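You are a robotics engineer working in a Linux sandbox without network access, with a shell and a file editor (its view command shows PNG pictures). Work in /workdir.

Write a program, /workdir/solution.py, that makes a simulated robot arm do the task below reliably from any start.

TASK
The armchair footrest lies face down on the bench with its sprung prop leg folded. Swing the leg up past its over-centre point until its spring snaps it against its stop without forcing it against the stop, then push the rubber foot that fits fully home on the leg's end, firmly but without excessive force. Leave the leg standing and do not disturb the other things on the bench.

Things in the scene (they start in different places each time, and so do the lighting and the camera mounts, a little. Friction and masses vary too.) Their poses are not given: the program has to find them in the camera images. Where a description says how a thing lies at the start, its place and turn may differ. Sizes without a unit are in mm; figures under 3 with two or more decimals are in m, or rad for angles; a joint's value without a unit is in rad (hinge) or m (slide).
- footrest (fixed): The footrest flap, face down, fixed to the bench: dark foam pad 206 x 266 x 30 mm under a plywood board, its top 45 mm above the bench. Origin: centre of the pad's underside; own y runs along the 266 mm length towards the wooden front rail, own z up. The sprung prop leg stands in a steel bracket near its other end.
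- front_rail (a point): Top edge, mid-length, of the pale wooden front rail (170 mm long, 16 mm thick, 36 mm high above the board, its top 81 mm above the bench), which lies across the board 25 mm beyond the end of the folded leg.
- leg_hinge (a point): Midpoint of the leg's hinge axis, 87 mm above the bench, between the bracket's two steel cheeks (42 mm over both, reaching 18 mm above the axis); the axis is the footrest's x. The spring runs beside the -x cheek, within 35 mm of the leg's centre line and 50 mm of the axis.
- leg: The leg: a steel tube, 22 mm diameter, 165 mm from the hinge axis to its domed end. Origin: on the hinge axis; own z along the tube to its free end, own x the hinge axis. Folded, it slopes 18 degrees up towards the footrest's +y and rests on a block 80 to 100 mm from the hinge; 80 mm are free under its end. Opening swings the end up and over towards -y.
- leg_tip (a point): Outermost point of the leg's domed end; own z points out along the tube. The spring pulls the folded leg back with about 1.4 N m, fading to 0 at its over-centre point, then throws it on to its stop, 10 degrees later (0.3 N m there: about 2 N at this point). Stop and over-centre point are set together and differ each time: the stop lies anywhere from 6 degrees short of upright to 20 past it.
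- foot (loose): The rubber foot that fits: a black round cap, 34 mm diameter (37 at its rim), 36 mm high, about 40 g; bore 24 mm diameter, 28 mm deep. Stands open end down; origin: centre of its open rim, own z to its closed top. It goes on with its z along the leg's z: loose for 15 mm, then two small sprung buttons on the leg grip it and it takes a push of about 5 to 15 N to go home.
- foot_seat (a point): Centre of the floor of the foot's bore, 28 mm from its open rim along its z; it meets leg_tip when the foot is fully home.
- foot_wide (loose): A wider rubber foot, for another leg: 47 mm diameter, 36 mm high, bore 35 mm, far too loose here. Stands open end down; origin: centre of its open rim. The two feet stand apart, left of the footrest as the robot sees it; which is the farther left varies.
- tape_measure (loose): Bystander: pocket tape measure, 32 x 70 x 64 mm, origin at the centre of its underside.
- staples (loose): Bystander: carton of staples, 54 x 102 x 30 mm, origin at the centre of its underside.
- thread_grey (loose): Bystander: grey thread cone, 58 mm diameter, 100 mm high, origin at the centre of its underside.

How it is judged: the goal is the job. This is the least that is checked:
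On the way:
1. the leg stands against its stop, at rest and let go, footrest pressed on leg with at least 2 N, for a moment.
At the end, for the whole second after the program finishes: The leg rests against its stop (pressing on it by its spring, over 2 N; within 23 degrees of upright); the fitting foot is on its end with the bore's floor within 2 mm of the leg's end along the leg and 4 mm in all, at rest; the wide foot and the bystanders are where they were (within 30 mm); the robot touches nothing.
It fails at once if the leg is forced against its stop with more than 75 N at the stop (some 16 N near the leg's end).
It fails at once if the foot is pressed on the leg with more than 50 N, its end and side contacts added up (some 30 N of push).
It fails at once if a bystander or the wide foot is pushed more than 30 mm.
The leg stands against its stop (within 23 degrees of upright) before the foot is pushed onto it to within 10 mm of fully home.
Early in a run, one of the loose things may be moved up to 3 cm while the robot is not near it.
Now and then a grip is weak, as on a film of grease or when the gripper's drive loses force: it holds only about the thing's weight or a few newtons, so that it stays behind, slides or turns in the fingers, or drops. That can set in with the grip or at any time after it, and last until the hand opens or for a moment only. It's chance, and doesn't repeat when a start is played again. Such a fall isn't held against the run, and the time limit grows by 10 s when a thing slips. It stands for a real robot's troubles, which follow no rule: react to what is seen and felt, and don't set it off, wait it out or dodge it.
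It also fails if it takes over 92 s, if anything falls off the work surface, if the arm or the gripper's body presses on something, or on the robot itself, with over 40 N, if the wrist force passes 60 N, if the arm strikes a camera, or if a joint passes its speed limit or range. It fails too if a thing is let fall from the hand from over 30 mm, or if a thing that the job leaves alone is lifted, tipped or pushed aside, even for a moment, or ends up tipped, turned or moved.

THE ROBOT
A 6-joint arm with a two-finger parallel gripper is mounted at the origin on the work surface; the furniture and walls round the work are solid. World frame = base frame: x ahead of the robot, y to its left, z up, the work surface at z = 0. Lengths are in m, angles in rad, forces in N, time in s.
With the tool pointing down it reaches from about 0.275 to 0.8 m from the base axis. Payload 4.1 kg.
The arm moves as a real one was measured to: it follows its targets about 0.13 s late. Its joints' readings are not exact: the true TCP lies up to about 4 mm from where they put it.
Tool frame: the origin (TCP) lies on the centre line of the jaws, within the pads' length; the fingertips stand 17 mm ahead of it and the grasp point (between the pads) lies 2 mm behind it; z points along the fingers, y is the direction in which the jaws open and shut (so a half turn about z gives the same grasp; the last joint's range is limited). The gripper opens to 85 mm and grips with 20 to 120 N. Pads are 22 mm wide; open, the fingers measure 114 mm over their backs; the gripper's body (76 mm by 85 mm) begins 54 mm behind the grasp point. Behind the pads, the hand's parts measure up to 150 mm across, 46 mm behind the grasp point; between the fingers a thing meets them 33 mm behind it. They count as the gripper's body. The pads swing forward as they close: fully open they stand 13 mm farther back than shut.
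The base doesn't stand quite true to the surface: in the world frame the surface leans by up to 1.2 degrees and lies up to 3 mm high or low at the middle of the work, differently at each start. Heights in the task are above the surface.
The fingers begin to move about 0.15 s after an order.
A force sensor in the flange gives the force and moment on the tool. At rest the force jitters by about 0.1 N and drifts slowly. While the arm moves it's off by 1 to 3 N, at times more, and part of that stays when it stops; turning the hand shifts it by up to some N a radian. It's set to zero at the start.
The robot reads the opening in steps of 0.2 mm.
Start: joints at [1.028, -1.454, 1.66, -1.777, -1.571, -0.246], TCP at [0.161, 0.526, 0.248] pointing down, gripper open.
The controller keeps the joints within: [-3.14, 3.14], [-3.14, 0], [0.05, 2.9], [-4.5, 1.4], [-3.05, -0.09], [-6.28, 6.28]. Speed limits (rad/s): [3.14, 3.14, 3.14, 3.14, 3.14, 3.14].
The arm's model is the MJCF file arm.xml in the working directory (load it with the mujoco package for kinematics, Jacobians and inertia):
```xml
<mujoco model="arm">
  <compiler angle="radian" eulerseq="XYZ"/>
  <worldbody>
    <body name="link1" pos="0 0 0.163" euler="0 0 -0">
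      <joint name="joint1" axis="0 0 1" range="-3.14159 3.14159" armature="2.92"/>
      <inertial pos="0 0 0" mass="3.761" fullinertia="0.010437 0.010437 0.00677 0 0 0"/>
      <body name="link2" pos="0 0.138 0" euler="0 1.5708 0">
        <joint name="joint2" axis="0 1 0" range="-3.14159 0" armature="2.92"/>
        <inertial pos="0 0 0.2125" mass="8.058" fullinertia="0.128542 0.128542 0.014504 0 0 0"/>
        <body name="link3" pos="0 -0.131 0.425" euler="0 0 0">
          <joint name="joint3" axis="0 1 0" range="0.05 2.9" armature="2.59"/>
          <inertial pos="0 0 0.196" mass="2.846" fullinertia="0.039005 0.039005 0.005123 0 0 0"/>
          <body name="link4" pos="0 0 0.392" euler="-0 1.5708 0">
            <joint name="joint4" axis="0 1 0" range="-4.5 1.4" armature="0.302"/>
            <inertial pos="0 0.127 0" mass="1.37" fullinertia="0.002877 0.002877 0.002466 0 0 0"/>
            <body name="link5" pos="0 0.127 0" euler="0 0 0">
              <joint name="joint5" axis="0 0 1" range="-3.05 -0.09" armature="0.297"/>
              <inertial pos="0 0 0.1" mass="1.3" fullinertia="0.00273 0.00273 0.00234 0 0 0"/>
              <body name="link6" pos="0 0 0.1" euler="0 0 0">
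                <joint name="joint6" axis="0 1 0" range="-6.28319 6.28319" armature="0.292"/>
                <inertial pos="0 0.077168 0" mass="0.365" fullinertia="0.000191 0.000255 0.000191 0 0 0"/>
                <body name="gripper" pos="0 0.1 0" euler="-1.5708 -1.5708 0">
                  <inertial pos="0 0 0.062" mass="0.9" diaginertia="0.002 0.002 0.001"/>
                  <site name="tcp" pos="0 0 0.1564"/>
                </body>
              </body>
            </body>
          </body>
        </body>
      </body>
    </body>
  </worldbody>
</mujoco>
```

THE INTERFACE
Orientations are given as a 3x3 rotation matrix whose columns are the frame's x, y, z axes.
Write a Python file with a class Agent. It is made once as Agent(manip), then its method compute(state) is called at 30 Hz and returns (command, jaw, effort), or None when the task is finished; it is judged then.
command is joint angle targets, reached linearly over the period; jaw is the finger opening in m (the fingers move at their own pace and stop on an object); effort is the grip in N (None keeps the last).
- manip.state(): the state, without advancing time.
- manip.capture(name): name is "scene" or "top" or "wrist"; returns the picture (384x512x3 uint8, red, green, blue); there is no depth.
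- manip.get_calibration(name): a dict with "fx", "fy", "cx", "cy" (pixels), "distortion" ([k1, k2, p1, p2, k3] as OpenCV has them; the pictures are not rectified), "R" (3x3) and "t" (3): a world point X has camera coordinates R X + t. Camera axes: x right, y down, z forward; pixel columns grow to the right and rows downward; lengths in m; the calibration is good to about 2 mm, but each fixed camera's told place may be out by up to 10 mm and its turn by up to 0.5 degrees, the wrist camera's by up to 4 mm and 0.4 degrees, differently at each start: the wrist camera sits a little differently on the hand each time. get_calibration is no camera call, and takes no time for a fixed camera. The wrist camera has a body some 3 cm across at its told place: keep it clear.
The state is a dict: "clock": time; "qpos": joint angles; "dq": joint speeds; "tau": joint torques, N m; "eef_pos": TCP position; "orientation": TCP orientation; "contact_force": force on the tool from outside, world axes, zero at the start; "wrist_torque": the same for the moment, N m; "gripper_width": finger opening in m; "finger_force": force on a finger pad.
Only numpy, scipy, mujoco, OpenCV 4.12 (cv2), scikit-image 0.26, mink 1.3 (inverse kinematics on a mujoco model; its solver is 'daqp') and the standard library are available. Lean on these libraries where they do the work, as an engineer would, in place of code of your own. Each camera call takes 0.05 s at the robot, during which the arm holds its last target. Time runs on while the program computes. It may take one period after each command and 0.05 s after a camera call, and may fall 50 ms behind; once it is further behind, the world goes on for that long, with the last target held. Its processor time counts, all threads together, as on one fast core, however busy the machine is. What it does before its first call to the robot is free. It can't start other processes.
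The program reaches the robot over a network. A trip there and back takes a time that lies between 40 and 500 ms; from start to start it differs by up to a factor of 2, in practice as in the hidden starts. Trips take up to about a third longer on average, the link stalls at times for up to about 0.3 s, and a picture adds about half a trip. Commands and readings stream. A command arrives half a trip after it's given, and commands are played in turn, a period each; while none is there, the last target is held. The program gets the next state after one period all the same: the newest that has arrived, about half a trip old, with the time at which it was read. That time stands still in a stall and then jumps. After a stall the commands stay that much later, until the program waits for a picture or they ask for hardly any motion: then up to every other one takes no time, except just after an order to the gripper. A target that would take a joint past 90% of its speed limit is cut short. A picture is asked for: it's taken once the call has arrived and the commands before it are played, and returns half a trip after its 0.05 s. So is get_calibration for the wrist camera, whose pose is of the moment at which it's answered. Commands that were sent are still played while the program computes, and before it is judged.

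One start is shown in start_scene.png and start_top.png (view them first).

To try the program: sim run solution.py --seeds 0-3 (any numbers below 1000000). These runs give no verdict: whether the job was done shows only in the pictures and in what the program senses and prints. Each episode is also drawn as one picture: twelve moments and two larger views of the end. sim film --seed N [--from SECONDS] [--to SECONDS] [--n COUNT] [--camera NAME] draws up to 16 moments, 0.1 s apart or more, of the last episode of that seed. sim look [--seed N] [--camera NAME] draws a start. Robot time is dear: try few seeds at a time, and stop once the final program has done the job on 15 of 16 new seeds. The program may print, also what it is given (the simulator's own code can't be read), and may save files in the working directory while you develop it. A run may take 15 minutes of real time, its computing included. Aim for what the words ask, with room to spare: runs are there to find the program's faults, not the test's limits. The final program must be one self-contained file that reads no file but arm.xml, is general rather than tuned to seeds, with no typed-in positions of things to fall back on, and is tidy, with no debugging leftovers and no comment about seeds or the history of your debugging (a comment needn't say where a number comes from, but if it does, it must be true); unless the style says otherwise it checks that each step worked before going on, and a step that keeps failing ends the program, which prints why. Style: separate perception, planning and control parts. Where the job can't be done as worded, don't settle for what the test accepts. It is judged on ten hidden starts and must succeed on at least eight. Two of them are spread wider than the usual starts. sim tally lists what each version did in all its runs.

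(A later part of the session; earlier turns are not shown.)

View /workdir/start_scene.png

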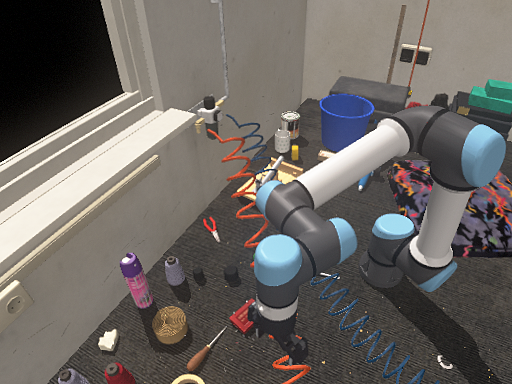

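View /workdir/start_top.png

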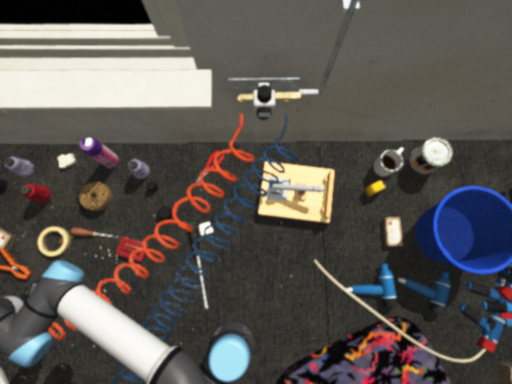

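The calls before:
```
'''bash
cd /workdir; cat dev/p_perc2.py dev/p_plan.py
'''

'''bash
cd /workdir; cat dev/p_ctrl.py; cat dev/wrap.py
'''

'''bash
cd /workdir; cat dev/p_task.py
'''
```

```text
def middle_of(foot_frame):
    return transform(foot_frame, Z * FOOT_HEIGHT / 2)


@dataclass
class Foot:
    kind: str       # "wide", "unclear", or how the fitting foot rests: "upright", "lying" or "inverted"
    frame: np.ndarray
    score: float = 0.0

    @property
    def shape(self):
        return WIDE_FOOT if self.kind == "wide" else FOOT

    @property
    def middle(self):
        return middle_of(self.frame)

    @property
    def level(self):
        return self.middle[2] - FOOT_HEIGHT / 2


def resting_pose(middle, axis):
    return pose_from_axes(middle - unit(axis) * FOOT_HEIGHT / 2, axis, X if abs(axis[2]) > 0.7 else Z)


def centre_on_rubber(views, middle):
    """Slide an upright foot from middle to where it covers the most rubber: (its pose, how much)."""
    guess = resting_pose(middle, Z)

    def cost(p):
        trial = shifted(guess, 0.01 * p)
        strayed = 0.02 * p[2] ** 2 + max(np.linalg.norm(p[:2]) - 1.5, 0) ** 2
        return strayed - np.mean([rubber_within(view, FOOT, trial) for view in views])

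    simplex = np.vstack([np.zeros(3), 0.6 * np.eye(3)])
    best = minimize(cost, simplex[0], method="Nelder-Mead",
                    options=dict(initial_simplex=simplex, xatol=0.04, fatol=0.004, maxfev=120))
    return shifted(guess, 0.01 * best.x), -best.fun


def edge_support(views, shape, frame):
    """-1 to 1: how well the shape's outlines in this pose lie on edges that are dark inside."""
    steps = []
    for view in views:
        _, pixels, normals = view.outline(shape, frame, 2)
        seen = sample(view.hidden, pixels, 1) == 0
        steps.extend(np.tanh(rubber_edge(view, pixels, normals, np.zeros(1))[seen, 0] / 20))
    return np.sum(steps) / max(len(steps), 50)


def fit_resting_foot(views, kind, middle, axis):
    """A foot of this kind fitted to the edges near middle, scored by how well they support it."""
    guess = Foot(kind, resting_pose(middle, axis))
    spread = np.array([0.004, 0.004, 0.003, 20 * DEG if kind == "lying" else DEG])

    def moved(p):
        return about(middle, guess.frame, p[:3], Z * p[3])

    frame = moved(fit_outlines(views, lambda p, _: [(guess.shape, moved(p), rubber_edge)], spread, (8, 4, 2))[0])
    score = edge_support(views, guess.shape, frame)
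    if kind == "inverted":
        score += 0.3 * edge_support(views, BORE_MOUTH, frame) - 0.03
    return Foot(kind, frame, score)


def identify_foot(views, place, level, tumbled=False):
    """The foot near this place on the given level, or None; only if tumbled may it be other than upright.

    A patch of rubber whose edges fit no foot comes back as "unclear".
    """
    views = [view for view in views if view.shows_foot(place)][-3:]
    if len(views) < 2:
        return None
    patch, rubber = centre_on_rubber(views, np.append(place[:2], level + FOOT_HEIGHT / 2))
    if rubber < 0.05:
        return None
    ways = [("upright", Z), ("wide", Z)]
    if tumbled:
        ways += [("inverted", -Z)] + [("lying", heading(turn) - 0.07 * Z) for turn in np.arange(0, 360, 45) * DEG]
    feet = [fit_resting_foot(views, kind, middle_of(patch), axis) for kind, axis in ways]
    DBG.append(feet)
    best = max(feet, key=lambda foot: foot.score)
    if best.score > 0.48:
        return best
    return Foot("unclear", patch) if rubber > 0.25 and foot_contrast(views, FOOT, patch) > 0.35 else None


DBG = []
def find_feet(views, footrest):
    """The feet, on the bench or on the board, that show in one of the latest views and in another."""
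    places = []
    for view in views[-2:]:
        radius = view.focal[0] * FOOT_DIAMETER / 2 / view.camera[2, 3]
        rubber = view.rubber * (view.hidden == 0)
        blob = cv2.GaussianBlur(rubber, (0, 0), 0.6 * radius) - cv2.GaussianBlur(rubber, (0, 0), 1.8 * radius)
        for peak in peak_local_max(blob, int(radius), threshold_abs=0.14, num_peaks=6, exclude_border=False):
            level = footrest.support_level(view.on_level(peak[::-1], BOARD_TOP + FOOT_HEIGHT / 2)[0])
            place = view.on_level(peak[::-1], level + FOOT_HEIGHT / 2)[0]
            if all(np.linalg.norm(place - other) > 0.028 for other in places):
                places.append(place)
    feet = (identify_foot(views, place, footrest.support_level(place)) for place in places)
    return sorted((foot for foot in feet if foot is not None), key=lambda foot: -foot.score)


def fit_foot_outline(views, frame_in, guesses, spread, favour):
    """The pose, near one of the guesses, at which the foot's outline fits; None if there is none.

    frame_in(view) is the frame that the poses are given in; spread is for three shifts and two
    tilts. An earlier guess is kept unless a later one does better by the factor favour.
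    """
    def support(guess):
        found = [match_edges(view, [(FOOT, frame_in(view) @ guess, dark_edge)], 4)[0] for view in views]
        return sum(len(match[0]) for match in found) / max(sum(match[3] for match in found), 20)

    supports = [support(guess) for guess in guesses]
    guess = next(guess for guess, value in zip(guesses, supports) if favour * value >= max(supports))

    def moved(p):
        return about(middle_of(guess), guess, p[:3], (p[3], p[4], 0))

    p, agreeing, in_sight = fit_outlines(
        views, lambda p, view: [(FOOT, frame_in(view) @ moved(p), dark_edge)], np.array(spread), (7, 4, 2.5))
    return moved(p) if agreeing[0] > max(14, 0.45 * in_sight[0]) else None


def fit_held_foot(views, as_grasped):
    """The foot's pose in the tool frame, where it may have slid along the fingers."""
    guesses = [shifted(as_grasped, Z * slide) for slide in (0, 0.007, 0.014, -0.007, -0.014)]
    slack = (0.002, 0.002, 0.0025, 0.2 * DEG, 2 * DEG)
    return fit_foot_outline(views, lambda view: view.tool, guesses, slack, favour=1.45)


def fit_foot_on_leg(views, footrest, askew):
    """The foot's pose in the leg's frame, or None. Only half on, it may hang askew on the dome."""
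    dome = Z * (LEG_LENGTH - LEG_RADIUS)
    guesses = [pose(Z * (LEG_LENGTH - depth)) for depth in (BORE_DEPTH, 0.022, 0.016)]
    if askew:
        guesses += [about(dome, guesses[-1], 0, 14 * DEG * heading(turn)) for turn in np.arange(0, 360, 45) * DEG]
    slack = (0.003, 0.003, 0.006, 10 * DEG, 10 * DEG) if askew else (0.002, 0.002, 0.006, 3 * DEG, 3 * DEG)
    return fit_foot_outline(views, lambda _: footrest.leg, guesses, slack, favour=1.0)


# -------------------------------------------------------------------------------- planning

MID_REACH = 0.54
KEEP_OUT_X = 0.70               # the wall behind the bench begins a little beyond this
PUSH_RADIUS = 0.135             # where the shut fingers bear on the leg
SHORT_OF_CENTRE = 68 * DEG      # safely before the earliest over-centre point
GRASP_OPENING = 0.054
GRASP_HEIGHT = 0.025            # of the TCP over an upright foot's rim
AS_GRASPED = pose(Z * GRASP_HEIGHT, X * np.pi)      # that foot's pose in the tool frame
CARRY_SPEED = 0.17
HOVER = 0.03                    # of the foot's rim over the leg's end


def looking_down(position, camera_side=-X):
    return pose_from_axes(position, -Z, camera_side)


def footrest_viewpoints(footrest):
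    """Tool poses above the folded leg; the later ones are spares."""
    return [looking_down(transform(footrest.hinge, (0, along, height)) + across * footrest.near, footrest.near)
            for along, across, height in ((0.06, 0, 0.16), (0.14, 0.01, 0.11), (0.10, 0.07, 0.15),
                                          (0.17, 0, 0.17))]


def pushing_pose(footrest, angle, tilt):
    """The tool pose in which the shut fingers, slanting in from the side, hold the leg at angle.

    The fingertips stay in the plane of the swing: sliding in further under load would jam them.
    """
    leg = Footrest(footrest.hinge, angle).leg
    up, behind = footrest.hinge[:3, 2], leg[:3, 1]
    tool = pose_from_axes((0, 0, 0), -np.cos(tilt) * up - np.sin(tilt) * footrest.near, footrest.near)
    normal = unit(np.cross(leg[:3, 2], tool[:3, 2]))
    gap = LEG_RADIUS + np.abs(normal @ tool[:3, :2]) @ (0.011, 0.010)
    crossing = transform(leg, Z * PUSH_RADIUS) + behind * gap / abs(normal @ behind)
    return shifted(tool, crossing - tool[:3, 2] * (FINGERTIP - 0.006))


def choose_push_tilt(footrest, reachable):
    """The flattest slant of the fingers at which the arm can make the whole swing."""
    for tilt in (45 * DEG, 38 * DEG):
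        if all(reachable(pushing_pose(footrest, angle, tilt) @ pose(-0.05 * Z)) for angle in (FOLDED, 100 * DEG)):
            return tilt
    return 32 * DEG


def fitting_pose(footrest, held, depth):
    """The tool pose that puts the rim of a foot, held like this, so far down the leg."""
    axis = footrest.leg[:3, 2]
    return pose_from_axes(footrest.tip - depth * axis, axis, footrest.near) @ np.linalg.inv(held)


def plan_regrasp(footrest, on_leg, jaws_centre):
    """(Tool pose, held pose) for gripping a foot that sits on the leg, perhaps askew.

    The hand leans as the foot does, except towards the wall: then it grips upright and leans the
    other way as it straightens the foot.
    """
    dome = Z * (LEG_LENGTH - LEG_RADIUS)
    rim = dome - on_leg[:3, 2] * ((dome - on_leg[:3, 3]) @ on_leg[:3, 2])
    axis = footrest.leg[:3, :3] @ on_leg[:3, 2]
    foot = pose_from_axes(transform(footrest.leg, rim), axis, footrest.near)
    up = axis - footrest.near * min(axis @ footrest.near, 0)
    tool = pose_from_axes(transform(foot, Z * GRASP_HEIGHT), -up, footrest.near) @ pose(-Y * jaws_centre)
    return tool, np.linalg.inv(tool) @ foot


def leg_viewpoints(footrest):
    """Tool poses above the standing leg, turned as for fitting the foot; the later ones are spares."""
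    above = fitting_pose(footrest, AS_GRASPED, -HOVER)
    return [above @ pose(offset) for offset in ((0, -0.035, 0), (0, 0.035, 0), (0.035, 0, -0.01),
                                                (-0.01, -0.08, -0.01), (0, 0, -0.06))]


def hover_viewpoints(footrest):
    """Tool poses with the pale board behind the held foot; the later ones are spares."""
    above = fitting_pose(footrest, AS_GRASPED, -HOVER)
    return [shifted(above, across * footrest.near + along * footrest.hinge[:3, 1])
            for across, along in ((0.015, 0), (0.06, 0.05), (0.06, 0.11))]


def safe_height(footrest, start, end, least):
    """A height for the TCP between two places: least, or over the leg if that stands near."""
    line = np.linspace(start[:2], end[:2], 12)
    distance = min(np.linalg.norm(line - point[:2], axis=1).min() for point in (footrest.tip, footrest.hinge[:3, 3]))
    return max(least, footrest.tip[2] + 0.06) if distance < 0.15 else least


def bench_viewpoint(footrest, x, y, height):
    place = np.array([np.clip(x, 0.33, MID_REACH + 0.03), y])
    return looking_down((*place, safe_height(footrest, place, place, height)))


def search_viewpoints(footrest, around=None):
    """Tool poses that sweep the bench left of the footrest, and first where a foot dropped at around may roll."""
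    first = max(footrest.hinge[1, 3] + 0.25, 0.18)
    places = [(MID_REACH + out, first + left) for out, left in ((0, 0), (0, 0.13), (-0.03, 0.23), (-0.1, 0.17),
                                                                (-0.08, 0.05), (0.03, 0.07))]
    if around is not None:
        offsets = (0.03, 0.04), (0.03, -0.07), (0.06, -0.2), (0, -0.33), (-0.12, -0.28), (-0.12, -0.12), (-0.12, 0.05)
        places = [around[:2] + offset for offset in offsets] + places
    return [bench_viewpoint(footrest, *place, 0.2) for place in places]


def close_viewpoints(footrest, middle):
    return [bench_viewpoint(footrest, *(middle[:2] + offset), footrest.support_level(middle) + 0.125)
            for offset in ((-0.01, 0), (0.04, 0.05), (0.04, -0.05), (0.07, 0.01), (0.02, 0.1))]


def carry_route(footrest, grasp):
    """(Pose, via) legs from the grasp to the leg's end; low for most of the way, so a drop does little harm."""
    hover = hover_viewpoints(footrest)[0]
    lifted = shifted(grasp, 0.115 * Z)
    distance = np.linalg.norm(lifted[:2, 3] - footrest.tip[:2])
    if distance < 0.22:
        return [(shifted(grasp, (hover[2, 3] - grasp[2, 3]) * Z), None), (hover, None)]
    outside = footrest.tip[:2] + 0.17 * (lifted[:2, 3] - footrest.tip[:2]) / distance
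    beside = looking_down((min(outside[0], MID_REACH), outside[1], lifted[2, 3]), footrest.near)
    return [(lifted, None), (beside, None), (hover, np.append(beside[:2, 3], hover[2, 3] + 0.04))]


class Surroundings:
    """Rates tool poses near the bench by what is known and seen to be in the hand's way."""

    def __init__(self, views, footrest, wide_foot):
        self.views, self.footrest = views, footrest
        rods = [((0, 0, 0), transform(np.linalg.inv(footrest.hinge), footrest.tip), 0.013),
                ((-0.015, 0, -0.01), (0.015, 0, -0.01), 0.04),
                ((0, 0.085, -0.04), (0, 0.085, 0.005), 0.02),
                ((-0.08, 0.19, -0.02), (0.08, 0.19, -0.02), 0.018)]
        self.rods = [(transform(footrest.hinge, np.linspace(a, b, 12)), radius) for a, b, radius in rods]
        if wide_foot is not None:
            self.rods.append((wide_foot.middle + np.outer((-0.01, 0, 0.008), Z), 0.028))

    @cached_property
    def hand(self):
        """Points in the tool frame that fill the open hand and its camera, with a margin."""
        fingers = box((-0.014, 0, 0.014), GRASP_OPENING / 2 + np.array([0.003, 0.012, 0.022]), (0.008, -0.01, -0.03))
        linkage = box((-0.028, 0, 0.028), (0.04, 0.06, 0.08), (-0.044, -0.06))
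        camera = box((0.06, 0.092), (0.0, 0.028), (-0.108, -0.14))
        half = np.vstack([fingers, linkage, camera])
        return np.vstack([half, half * (1, -1, 1)])

    @cached_property
    def arm_end(self):
        return lathe([(0.048, z) for z in (-0.06, -0.09, -0.12, -0.15, -0.18)] + [(0.07, -0.22), (0.07, -0.28)], 16)

    def collides(self, tool):
        points = transform(tool, np.vstack([self.hand, self.arm_end]))
        on_board = np.all(np.abs(transform(np.linalg.inv(self.footrest.hinge), points) - BOARD.mean(axis=0))
                          < np.ptp(BOARD, axis=0) / 2 + (0.006, 0.006, -0.004), axis=1)
        return (points[:, 0].max() > KEEP_OUT_X or on_board.any()
                or any(cdist(points, line).min() < radius for line, radius in self.rods))

    def crowding(self, points):
        """How many of the points fall where no view shows bare mat or board behind them."""
        seen, free = np.zeros((2, len(points)), bool)
        for view in self.views:
            pixels = view.project(points)
            visible = sample(view.hidden, pixels, 1) == 0
            seen |= visible
            free |= visible & ((sample(view.clutter, pixels, 1) == 0) | (sample(view.board_like, pixels) > 0))
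        return np.sum(seen & ~free) + 0.2 * np.sum(~seen)

    def cost(self, tool):
        turned = angle_between(tool[:3, 0] * (1, 1, 0), -X)
        return np.inf if self.collides(tool) else self.crowding(transform(tool, self.hand)) + 2 * turned


def cheapest(options, cost, reachable):
    """The reachable tool pose of least cost, or None."""
    costs = np.array([cost(option) for option in options])
    return next((options[i] for i in np.argsort(costs) if np.isfinite(costs[i]) and reachable(options[i])), None)


def leaning_poses(point, towards, lean):
    """Both tool poses at a point that lean towards a heading, jaws level: camera over and under."""
    z_axis = -np.cos(lean) * Z - np.sin(lean) * towards
    return [pose_from_axes(point, z_axis, side * towards) for side in (1, -1)]


def choose_grasp(foot, surroundings, reachable):
    """A grasp from above for an upright foot, else one that leans so that it can be turned over."""
    if foot.kind == "upright":
        point = transform(foot.frame, Z * GRASP_HEIGHT)
        options = [looking_down(point, -heading(turn)) for turn in np.arange(-90, 91, 15) * DEG]

        def with_neighbours(tool):
            beside = [surroundings.crowding(transform(tool @ pose(rotvec=Z * turn), surroundings.hand))
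                      for turn in (-15 * DEG, 15 * DEG)]
            return surroundings.cost(tool) + 0.25 * sum(beside)

        return cheapest(options, with_neighbours, reachable)
    if foot.kind == "lying":
        ways = [(unit(foot.frame[:3, 2] * (1, 1, 0)), lean * DEG) for lean in (40, 30, 20, 10)]
    else:
        ways = [(heading(turn), 40 * DEG) for turn in np.arange(0, 360, 30) * DEG]
    options = [tool for towards, lean in ways for tool in leaning_poses(foot.middle + 0.011 * Z, towards, lean)]
    return cheapest(options, lambda tool: surroundings.cost(tool) - 10 * angle_between(tool[:3, 2], -Z), reachable)


def choose_set_down(held, spots, surroundings, reachable):
    """A tool pose that brings the held foot just over one of the spots, turned as far upright as may be.

    The foot need not end level: within some 30 degrees it rocks onto its rim or its side.
    """
    in_hand = angle_between(held[:3, 2], -Z)
    lean = min(in_hand if in_hand < 110 * DEG else in_hand - 90 * DEG, 52 * DEG)
    options = []
    for spot, turn in product(spots, np.arange(0, 360, 30) * DEG):
        tool = max(leaning_poses(np.zeros(3), heading(turn), lean), key=lambda tool: (tool @ held)[2, 2])
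        lowest = transform(tool @ held, FOOT)[:, 2].min()
        options.append(shifted(tool, spot - middle_of(tool @ held) * (1, 1, 0) + (0.007 - lowest) * Z))
    patch = lathe([(0, 0.01), (0.02, 0.01), (0.04, 0.01)], 8)

    def cost(tool):
        foot = tool @ held
        hard_to_regrasp = 10 * max(foot[0, 2], 0) * (in_hand > 110 * DEG)
        return surroundings.cost(tool) + 2 * surroundings.crowding(patch + middle_of(foot) * (1, 1, 0)) + hard_to_regrasp

    return cheapest(options, cost, reachable)
```

```text
# --------------------------------------------------------------------------------- control

def curve(start, goal, via=None, long_way=False):
    """A path of poses over 0..1, straight or drawn towards via; also its length and its turn."""
    a, c = start[:3, 3], goal[:3, 3]
    b = (a + c) / 2 if via is None else via
    tipping = Rotation.align_vectors(goal[:3, 2], start[:3, 2])[0].as_rotvec()
    rest = (pose(rotvec=tipping) @ start)[:3, :3].T @ goal[:3, :3]
    twist = np.arctan2(rest[1, 0], rest[0, 0])
    twist -= long_way * np.copysign(2 * np.pi, twist)

    def path(s):
        position = (1 - s) ** 2 * a + 2 * s * (1 - s) * b + s ** 2 * c
        return pose(position, s * tipping) @ shifted(start, -a) @ pose(rotvec=Z * s * twist)

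    return path, np.linalg.norm(b - a) + np.linalg.norm(c - b), np.hypot(twist, np.linalg.norm(tipping))


class Arm:
    """Motion and sensing. Whatever takes time is a generator that yields once a period."""

    JOINT_LIMITS = np.array([[-3.14, -3.14, 0.05, -4.5, -3.05, -6.28], [3.14, 0, 2.9, 1.4, -0.09, 6.28]])
    JOINT_SPEED = 2.3
    GRIP = 40.0

    def __init__(self, manip):
        self.kinematics = mink.Configuration(mujoco.MjModel.from_xml_path("arm.xml"))
        self.tool_task = mink.FrameTask("tcp", "site", position_cost=1.0, orientation_cost=0.3)
        self.manip = manip
        self.state = manip.state()
        self.joints, self.target = np.array(self.state["qpos"]), self.tool
        self.opening = WIDE_OPEN
        self.force_zero = np.zeros(3)
        self.wrist_calibration = manip.get_calibration("wrist")
        self.hand_eye = np.linalg.inv(self.tool) @ self.camera_pose(self.wrist_calibration)

    @staticmethod
    def camera_pose(calibration):
        world = pose(calibration["t"])
        world[:3, :3] = calibration["R"]
        return np.linalg.inv(world)

    @property
    def tool(self):
        measured = pose(self.state["eef_pos"])
        measured[:3, :3] = self.state["orientation"]
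        return measured

    @property
    def lead(self):
        """How far the target is ahead of the tool; against something firm this sets the force."""
        return np.linalg.norm(self.target[:3, 3] - self.state["eef_pos"])

    @property
    def force(self):
        return self.state["contact_force"] - self.force_zero

    @property
    def width(self):
        return self.state["gripper_width"]

    @property
    def holds_foot(self):
        return 0.027 < self.width < 0.043

    def solve(self, tool, joints, steps=2):
        self.kinematics.update(joints)
        self.tool_task.set_target(mink.SE3.from_matrix(tool))
        for _ in range(steps):
            step = mink.solve_ik(self.kinematics, [self.tool_task], 1.0, "daqp", damping=1e-6)
            self.kinematics.integrate_inplace(step, 1.0)
        return self.kinematics.q.copy()

    def joint_path(self, path):
        """Joint angles at even steps along path(0..1); None if the arm can't follow it."""
        joints = [self.joints]
        for share in np.linspace(0, 1, 13)[1:]:
            joints.append(self.solve(path(share), joints[-1]))
            error = np.linalg.norm(self.tool_task.compute_error(self.kinematics)[:3])
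            if error > 0.005 or np.any(joints[-1] < self.JOINT_LIMITS[0]) or np.any(joints[-1] > self.JOINT_LIMITS[1]):
                return None
        return np.array(joints)

    def reachable(self, tool):
        """Whether the arm can take the pose with its elbow not folded far and its wrist off the bench."""
        joints = np.array([np.arctan2(tool[1, 3], tool[0, 3]) - 0.3, -1.4, 1.8, -2.0, -np.pi / 2, -np.pi])
        self.kinematics.update(joints)
        start = self.kinematics.get_transform_frame_to_world("tcp", "site").as_matrix()
        path = curve(start, tool)[0]
        for share in (0.2, 0.4, 0.6, 0.8, 1, 1):
            joints = self.solve(path(share), joints)
        error = np.linalg.norm(self.tool_task.compute_error(self.kinematics))
        return error < 0.002 and joints[2] < 2.62 and self.kinematics.data.body("link4").xpos[2] > 0.11

    def step_to(self, tool):
        self.joints, self.target = self.solve(tool, self.joints), tool
        yield

    def wait(self, seconds):
        yield from self.wait_for(lambda: False, seconds)

    def wait_for(self, condition, seconds):
        deadline = self.state["clock"] + seconds
        while not condition() and self.state["clock"] < deadline:
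            yield

    def settle(self):
        """Wait until the arm has caught up with its target."""
        yield from self.wait(0.2)
        yield from self.wait_for(lambda: np.abs(self.state["dq"]).max() < 0.02 and self.lead < 0.003, 1.0)

    def tare(self):
        yield from self.settle()
        readings = []
        for _ in range(4):
            yield
            readings.append(self.state["contact_force"])
        self.force_zero = np.mean(readings, axis=0)

    def follow(self, path, seconds, stop=None):
        """Run smoothly along path(0..1); returns False if stop() ended the motion early."""
        joints = self.joint_path(path)
        if joints is None:
            raise Failure("a pose is out of the arm's reach")
        fastest = np.abs(np.diff(joints, axis=0)).max() * (len(joints) - 1)
        periods = int(np.ceil(max(seconds, np.pi / 2 * fastest / self.JOINT_SPEED) / PERIOD))
        for period in range(1, periods + 1):
            yield from self.step_to(path(0.5 - 0.5 * np.cos(np.pi * period / periods)))
            if stop is not None and stop():
                return False
        return True

    def move(self, goal, speed=0.3, via=None, stop=None):
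        """Go to goal at a mean speed, turning the hand the long way round if the short way is barred."""
        path, length, turn = curve(self.target, goal, via)
        if turn > 0.2 and self.joint_path(path) is None:
            path, length, turn = curve(self.target, goal, via, long_way=True)
        seconds = max(length / speed, 1.6 * np.sqrt(length), np.sqrt(turn), 0.15)
        return (yield from self.follow(path, seconds, stop))

    def feel_along(self, goal, speed, limit=6.0):
        """Go straight to goal at an even speed, but turn back on meeting a force; returns whether it got there."""
        yield from self.tare()
        start = self.target
        path, length, _ = curve(start, goal)
        for share in np.linspace(0, 1, int(length / speed / PERIOD) + 2)[1:]:
            yield from self.step_to(path(share))
            yield from self.wait_for(lambda: self.lead < 0.33 * speed or np.linalg.norm(self.force) > limit, 1.0)
            if np.linalg.norm(self.force) > limit:
                yield from self.move(start)
                return False
        yield from self.settle()
        return True

    def press(self, tool_at, depth):
        """Push the foot down the leg from depth until it is felt to stop; tool_at(depth) is the pose.

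        The hand gives way to side forces. Returns the depth at which the foot stopped, or None if
        it met no firm resistance or left the hand. The force must have been tared clear of the leg.
        """
        down = unit((tool_at(1) - tool_at(0))[:3, 3])
        aside, sliding = np.zeros(3), 0.0
        deadline = self.state["clock"] + 16
        while depth < BORE_DEPTH + 0.009 and self.state["clock"] < deadline and self.holds_foot:
            push = -self.force @ down
            side = self.force + push * down
            side_load = np.linalg.norm(side)
            near_home = depth > HOME_DEPTH - 0.001
            if not near_home:
                sliding = max(sliding, push)
            firm = np.clip(sliding + 4, 14, 19) if near_home else 18
            if push > firm or side_load > 12:
                yield from self.wait(0.3)
                return (self.tool - tool_at(0))[:3, 3] @ down if push > firm or not near_home else None
            if self.lead < (0.0020 if near_home else 0.0023):
                aside += side * max(0, 1 - 1.2 / max(side_load, 0.1)) * 0.00016 * PERIOD
                speed = 0.003 if near_home else 0.006
                depth += speed * np.clip(1.2 - max(push / firm, side_load / 8), 0.3, 1) * PERIOD
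            yield from self.step_to(shifted(tool_at(depth), aside))
        return None

    def jaws(self, opening):
        """Order the jaws and wait until they have moved and stand still."""
        self.opening, before = opening, self.width
        yield from self.wait_for(lambda: abs(self.width - before) > 0.002 or abs(self.width - opening) < 0.002, 2.0)
        for _ in range(12):
            before = self.width
            yield from self.wait(0.12)
            if abs(self.width - before) < 0.0005:
                break

    def look(self):
        yield from self.settle()
        picture = self.manip.capture("wrist")
        self.state = self.manip.state()
        return View(picture, self.wrist_calibration, self.tool @ self.hand_eye, self.tool, self.width)

    def look_from(self, tool, speed=0.3, via=None):
        yield from self.move(tool, speed, via)
        return (yield from self.look())

    def look_fixed(self, name):
        calibration = self.manip.get_calibration(name)
        return View(self.manip.capture(name), calibration, self.camera_pose(calibration))




# ---- dev wrapper
import pickle, time, traceback, os
_Agent = Agent
class _Rec:
    def __init__(s, m): s.m=m; s.log=[]
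    def state(s): return s.m.state()
    def get_calibration(s,n):
        c=s.m.get_calibration(n); s.__dict__.setdefault('cal',{})[n]=c; return c
    def capture(s,n):
        im=s.m.capture(n); s.log.append([n,im,s.m.state()]); return im
class Agent(_Agent):
    def __init__(s,m):
        s.rec=_Rec(m); s.tr=[]; s.msgs=[]; super().__init__(s.rec)
    def report(s,m):
        s.msgs.append((s.arm.state['clock'],m)); super().report(m)
    def compute(s,st):
        try: r=super().compute(st)
        except Exception: print(traceback.format_exc()); r=None
        s.tr.append((st,s.arm.target,s.arm.force_zero,s.arm.opening))
        if r is None or (st['clock']>88 and len(s.tr)%30==0):
            if not hasattr(s,'fn'): s.fn='data/r_%d_%d.pkl'%(time.time()*10,os.getpid()); print(s.fn)
            pickle.dump(dict(log=s.rec.log,cal=s.rec.cal,tr=s.tr,he=s.arm.hand_eye,msgs=s.msgs,F=s.footrest and (s.footrest.hinge,s.footrest.angle)),open(s.fn,'wb'))
        return r
    def report(s,m):
        s.msgs.append((s.arm.state['clock'],m)); _Agent.report(s,m)
        if m.startswith('the foot is ') and 't' in os.environ.get('X','t'):
            if not hasattr(s,'fn'): s.fn='data/r_%d_%d.pkl'%(time.time()*10,os.getpid()); print(s.fn)
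            if s.arm.state['clock']>27: pickle.dump(dict(log=s.rec.log,cal=s.rec.cal,tr=s.tr,he=s.arm.hand_eye,msgs=s.msgs,F=(s.footrest.hinge,s.footrest.angle)),open(s.fn,'wb'))
```

```text
# ------------------------------------------------------------------------------------ task

class Agent:
    def __init__(self, manip):
        self.arm = Arm(manip)
        self.footrest = None
        self.wide_foot = None
        self.clear_spot = None      # where the fitting foot first stood
        self.last_at = None         # where it was last known to be, once handled
        self.steps = self.run()

    def compute(self, state):
        self.arm.state = state
        try:
            next(self.steps)
        except StopIteration:
            return None
        return self.arm.joints, self.arm.opening, Arm.GRIP

    def report(self, message):
        print(f"{self.arm.state['clock']:5.1f} s  {message}")

    def run(self):
        try:
            yield from self.stand_leg_up()
            yield from self.fit_foot()
            self.report("done: the leg stands and the foot is home")
        except Failure as failure:
            self.report(f"giving up: {failure}")
        yield from self.arm.settle()

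    # The leg.

    def stand_leg_up(self):
        guess = spot_footrest(self.arm.look_fixed("top"))
        if guess is None:
            raise Failure("the overhead camera doesn't show the footrest")
        for _ in range(3):
            guess = yield from self.survey(footrest_viewpoints(guess), guess, 0.01, 2 * DEG, 0.3 * DEG, (20, 10, 4, 2))
            angle = yield from self.swing_leg(guess)
            if angle is not None:
                break
            self.report("the fingers didn't lift the leg")
        else:
            raise Failure("the leg can't be lifted")
        guess = Footrest(guess.hinge, angle)
        self.footrest = yield from self.survey(leg_viewpoints(guess), guess, 0.002, 0.3 * DEG, 1.5 * DEG, (12, 6, 3, 2))
        if not STOP_RANGE[0] - 3 * DEG < self.footrest.angle < STOP_RANGE[1] + 3 * DEG:
            raise Failure("the leg doesn't stand at its stop")
        self.report(f"the leg stands at {self.footrest.angle / DEG:.1f} degrees")

    def survey(self, viewpoints, guess, *tolerances):
        """Look from two or more of the viewpoints, until the footrest fits the pictures."""
        views = []
        for viewpoint in viewpoints:
            views.append((yield from self.arm.look_from(viewpoint, speed=0.4)))
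            footrest = fit_footrest(views, guess, *tolerances) if len(views) > 1 else None
            if footrest is not None:
                return footrest
        raise Failure("the footrest and its leg don't fit the wrist pictures")

    def swing_leg(self, footrest):
        """Lift the leg on the shut fingers until it snaps away; its angle then, or None if still folded."""
        arm = self.arm
        tilt = choose_push_tilt(footrest, arm.reachable)
        under = FOLDED - 4 * DEG
        start = pushing_pose(footrest, under, tilt)
        beside = start @ pose(-0.05 * Z)

        def swing(first, last, stop=None):
            return arm.follow(lambda s: pushing_pose(footrest, first + s * (last - first), tilt),
                              0.2 + 2.2 * abs(last - first), stop)

        arm.opening = 0.0
        yield from arm.move(beside, via=beside[:3, 3] + 0.05 * Z)
        angle = None
        if (yield from arm.feel_along(start, 0.04)):
            if not (yield from swing(under, SHORT_OF_CENTRE, lambda: np.linalg.norm(arm.force) > 35)):
                raise Failure("the leg is too stiff to swing")
            angle = yield from self.ease_over_centre(footrest, swing)
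        clear = arm.target @ pose(-0.055 * Z)
        yield from arm.move(shifted(clear, 0.06 * Z), via=clear[:3, 3])
        arm.opening = WIDE_OPEN
        return angle

    def ease_over_centre(self, footrest, swing):
        """Push on in steps, looking after each, until the leg runs ahead of the fingers.

        A step is half the leg's free run from over-centre to its stop, so it never reaches the stop.
        """
        arm = self.arm
        pushed, leads = SHORT_OF_CENTRE, []
        while pushed < STOP_RANGE[1] - 3 * DEG:
            seen = measure_leg_angle((yield from arm.look()), footrest, pushed - 6 * DEG, pushed + 18 * DEG)
            if seen is None:
                # Something hides the leg. Drawn back, the fingers leave it behind only if it has snapped.
                back = pushed
                for further in min(SHORT_OF_CENTRE, pushed - 12 * DEG) - np.array([0, 12, 24]) * DEG:
                    yield from swing(back, further)
                    back, view = further, (yield from arm.look())
                    if (seen := measure_leg_angle(view, footrest, FOLDED - 5 * DEG, STOP_RANGE[1] + 5 * DEG)):
                        break
                else:
                    raise Failure("the leg can't be seen")
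                if abs(seen - back) > 8 * DEG:
                    return seen if seen > back else None
                yield from swing(back, pushed)
                seen = pushed + (leads[-1] if leads else seen - back)
            leads.append(seen - pushed)
            gain = leads[-1] - leads[-2] if len(leads) > 1 else 0.0
            self.report(f"pushed {pushed / DEG:.1f} seen {seen / DEG:.1f}")
            at_stop = seen > STOP_RANGE[0] - 4 * DEG
            if at_stop and (abs(gain) > 2.5 * DEG or leads[-1] > min(*leads, 4 * DEG) + 4 * DEG):
                return seen
            step = 5 * DEG if gain < 0.9 * DEG else 2 * DEG
            yield from swing(pushed, pushed + step)
            pushed += step
        raise Failure("the leg doesn't snap over")

    # The foot.

    def fit_foot(self):
        for _ in range(7):
            foot, surroundings = yield from self.find_foot()
            self.report(f"the foot is {foot.kind} at {foot.middle.round(3)}")
            grasp = choose_grasp(foot, surroundings, self.arm.reachable)
            if grasp is None:
                raise Failure("the hand can't get at the foot")
            if foot.kind != "upright":
                yield from self.turn_over(foot, grasp, surroundings)
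            elif (yield from self.pick(foot, grasp)) and (yield from self.put_on_leg(grasp)):
                return
        raise Failure("the foot keeps getting away")

    def travel(self, goal, least=0.15, speed=0.3):
        """Go to goal by way of a height that clears the things on the bench."""
        start = self.arm.target
        height = safe_height(self.footrest, start[:3, 3], goal[:3, 3], least)
        for tool in (start, goal):
            if tool[2, 3] < height - 0.03:
                yield from self.arm.move(shifted(tool, (height - tool[2, 3]) * Z), speed)
        yield from self.arm.move(goal, speed)

    def find_foot(self):
        """Search for the fitting foot and look at it closely; returns it and its surroundings."""
        arm, views, passed_over = self.arm, [], []
        handled = self.last_at is not None
        arm.opening = WIDE_OPEN
        if handled and self.last_at[2] < 0.08:
            foot = yield from self.inspect(self.last_at, views, handled)
            if foot is not None:
                return foot, Surroundings(views, self.footrest, self.wide_foot)
            views = []
        for viewpoint in search_viewpoints(self.footrest, self.last_at):
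            if views or handled:
                yield from self.travel(viewpoint)
            else:
                yield from arm.move(viewpoint, via=np.append(viewpoint[:2, 3], arm.target[2, 3] + 0.02))
            views.append((yield from arm.look()))
            feet = find_feet(views, self.footrest) if len(views) > 1 else []
            self.wide_foot = self.wide_foot or next((foot for foot in feet if foot.kind == "wide"), None)
            for rough in feet:
                others = passed_over + ([self.wide_foot] if self.wide_foot else [])
                if rough.kind == "wide" or any(np.linalg.norm(rough.middle - o.middle) < 0.03 for o in others):
                    continue
                foot = yield from self.inspect(rough.middle, views, handled)
                if foot is not None:
                    if not handled:
                        self.clear_spot = foot.frame[:3, 3]
                    return foot, Surroundings(views, self.footrest, self.wide_foot)
                passed_over.append(rough)
        raise Failure("the fitting foot isn't to be seen")

    def inspect(self, middle, views, handled):
        """Add close views of a likely place; returns the fitting foot if it is there."""
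        viewpoints, clear = close_viewpoints(self.footrest, middle), 0
        for viewpoint in viewpoints:
            yield from self.travel(viewpoint, least=0.12)
            views.append((yield from self.arm.look()))
            clear += views[-1].shows_foot(middle)
            if clear < (3 if handled and viewpoint is not viewpoints[-1] else 1):
                continue
            foot = identify_foot(views, middle, self.footrest.support_level(middle), handled)
            if foot is not None and foot.kind == "wide":
                self.wide_foot = foot
                return None
            if foot is not None and foot.kind != "unclear":
                return foot
        return None

    def pick(self, foot, grasp):
        """Grasp the foot and lift it a little; returns whether it is in the hand."""
        arm = self.arm
        self.last_at = foot.middle
        arm.opening = GRASP_OPENING
        yield from self.travel(shifted(grasp, max(0.09 - foot.level, 0.06) * Z), least=0.12)
        yield from arm.move(shifted(grasp, 0.028 * Z))
        if not (yield from arm.feel_along(grasp, 0.014)):
            self.report("the hand met something on its way down")
            return False
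        yield from arm.jaws(0.0)
        if arm.holds_foot and arm.state["finger_force"] < Arm.GRIP / 3:
            self.report("the grip is weak: gripping again")
            yield from arm.jaws(GRASP_OPENING)
            yield from arm.jaws(0.0)
        if arm.holds_foot:
            yield from arm.move(shifted(grasp, 0.04 * Z), 0.06)
            yield from arm.settle()
        if not arm.holds_foot:
            self.report("the foot stayed behind")
            yield from arm.jaws(GRASP_OPENING)
            return False
        return True

    def lost_foot(self):
        """Whether the foot has left the hand; if not, notes where it is."""
        if self.arm.holds_foot:
            self.last_at = self.arm.tool[:3, 3]
        return not self.arm.holds_foot

    def turn_over(self, foot, grasp, surroundings):
        """Give a tumbled foot a quarter turn towards upright and put it down again."""
        arm = self.arm
        held = np.linalg.inv(grasp) @ foot.frame
        spots = [self.clear_spot]
        if not self.footrest.support_level(foot.middle):
            spots.append(foot.middle - Z * FOOT_HEIGHT / 2)
        set_down = choose_set_down(held, spots, surroundings, arm.reachable)
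        if set_down is None:
            raise Failure("there is no room to turn the foot over")
        if not (yield from self.pick(foot, grasp)):
            return
        yield from self.travel(shifted(set_down, 0.02 * Z), speed=CARRY_SPEED)
        if not self.lost_foot():
            yield from arm.feel_along(set_down, 0.014)
            self.last_at = middle_of(set_down @ held)
            yield from arm.jaws(GRASP_OPENING)

    def put_on_leg(self, grasp):
        """Carry the foot to the leg and push it home; returns False if it got away."""
        arm, footrest = self.arm, self.footrest
        for tool, via in carry_route(footrest, grasp):
            if not (yield from arm.move(tool, CARRY_SPEED, via, stop=self.lost_foot)):
                self.report("the foot fell on the way")
                return False
        for _ in range(3):
            held = yield from self.measure_held_foot()
            if held is None:
                self.report("the foot fell over the leg")
                return (yield from self.finish(None, 0.0))
            self.report(f"held {held[:3, 3]} {held[:3, 2]}")
            yield from arm.move(fitting_pose(footrest, held, 0), 0.06, via=fitting_pose(footrest, held, -0.02)[:3, 3])
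            yield from arm.tare()
            depth = yield from arm.press(partial(fitting_pose, footrest, held), 0)
            self.report(f"depth {depth}")
            if depth is None or depth > 0.018:
                return (yield from self.finish(depth, held[1, 3]))
            self.report("the foot jammed on the leg's end")
            yield from arm.move(arm.target @ pose(-Z * (depth + 0.01)), 0.04)
        raise Failure("the foot won't go onto the leg")

    def measure_held_foot(self):
        """The foot's pose in the tool frame, or None if it is gone."""
        views = []
        for viewpoint in hover_viewpoints(self.footrest):
            views.append((yield from self.arm.look_from(viewpoint, CARRY_SPEED)))
            held = fit_held_foot(views, AS_GRASPED)
            if self.lost_foot():
                return None
            if held is not None:
                return held
        raise Failure("the foot can't be made out in the hand")

    def finish(self, felt, jaws_centre):
        """Let go and check the foot, gripping and pushing it again if it slid in the hand instead.

        felt is the depth at which the last push stopped; jaws_centre is the tool y at which the
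        camera saw the held foot. Returns False if the foot isn't on the leg.
        """
        arm, footrest = self.arm, self.footrest
        above = fitting_pose(footrest, AS_GRASPED, -HOVER - 0.01)
        self.last_at = footrest.tip
        for regrasps_left in (2, 1, 0):
            yield from arm.jaws(GRASP_OPENING)
            yield from arm.move(above, 0.1, via=(arm.target @ pose(-0.04 * Z))[:3, 3])
            felt_home = felt is not None and felt > HOME_DEPTH
            on_leg = yield from self.look_at_leg_end(askew=not felt_home)
            self.report(f"seen {None if on_leg is None else (LEG_LENGTH - on_leg[2, 3], on_leg[:3, 2])}")
            if felt_home and (on_leg is None or LEG_LENGTH - on_leg[2, 3] > HOME_DEPTH):
                return True
            if not regrasps_left:
                raise Failure("the foot won't go home")
            self.report("the foot isn't home yet: gripping it again")
            on_leg = pose(Z * (LEG_LENGTH - 0.02)) if on_leg is None else on_leg
            grasp, held = plan_regrasp(footrest, on_leg, jaws_centre)
            depth, felt = LEG_LENGTH - on_leg[2, 3], None
            yield from arm.move(grasp @ pose(-0.06 * Z))
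            yield from arm.move(grasp @ pose(-0.028 * Z))
            if not (yield from arm.feel_along(grasp, 0.014)):
                continue
            yield from arm.jaws(0.0)
            if not arm.holds_foot:
                self.report("the foot isn't on the leg")
                yield from arm.jaws(GRASP_OPENING)
                yield from arm.move(above, 0.1)
                return False
            yield from arm.move(fitting_pose(footrest, held, depth), 0.008)
            felt = yield from arm.press(partial(fitting_pose, footrest, held), depth)
            self.report(f"depth {felt}")

    def look_at_leg_end(self, askew):
        """The foot's pose on the leg, or None if the pictures don't show it there."""
        self.arm.opening, views = WIDE_OPEN, []
        for viewpoint in leg_viewpoints(self.footrest)[:4]:
            views.append((yield from self.arm.look_from(viewpoint @ pose(-0.01 * Z))))
            if len(views) > 1 and (on_leg := fit_foot_on_leg(views, self.footrest, askew)) is not None:
                return on_leg
        return None
```

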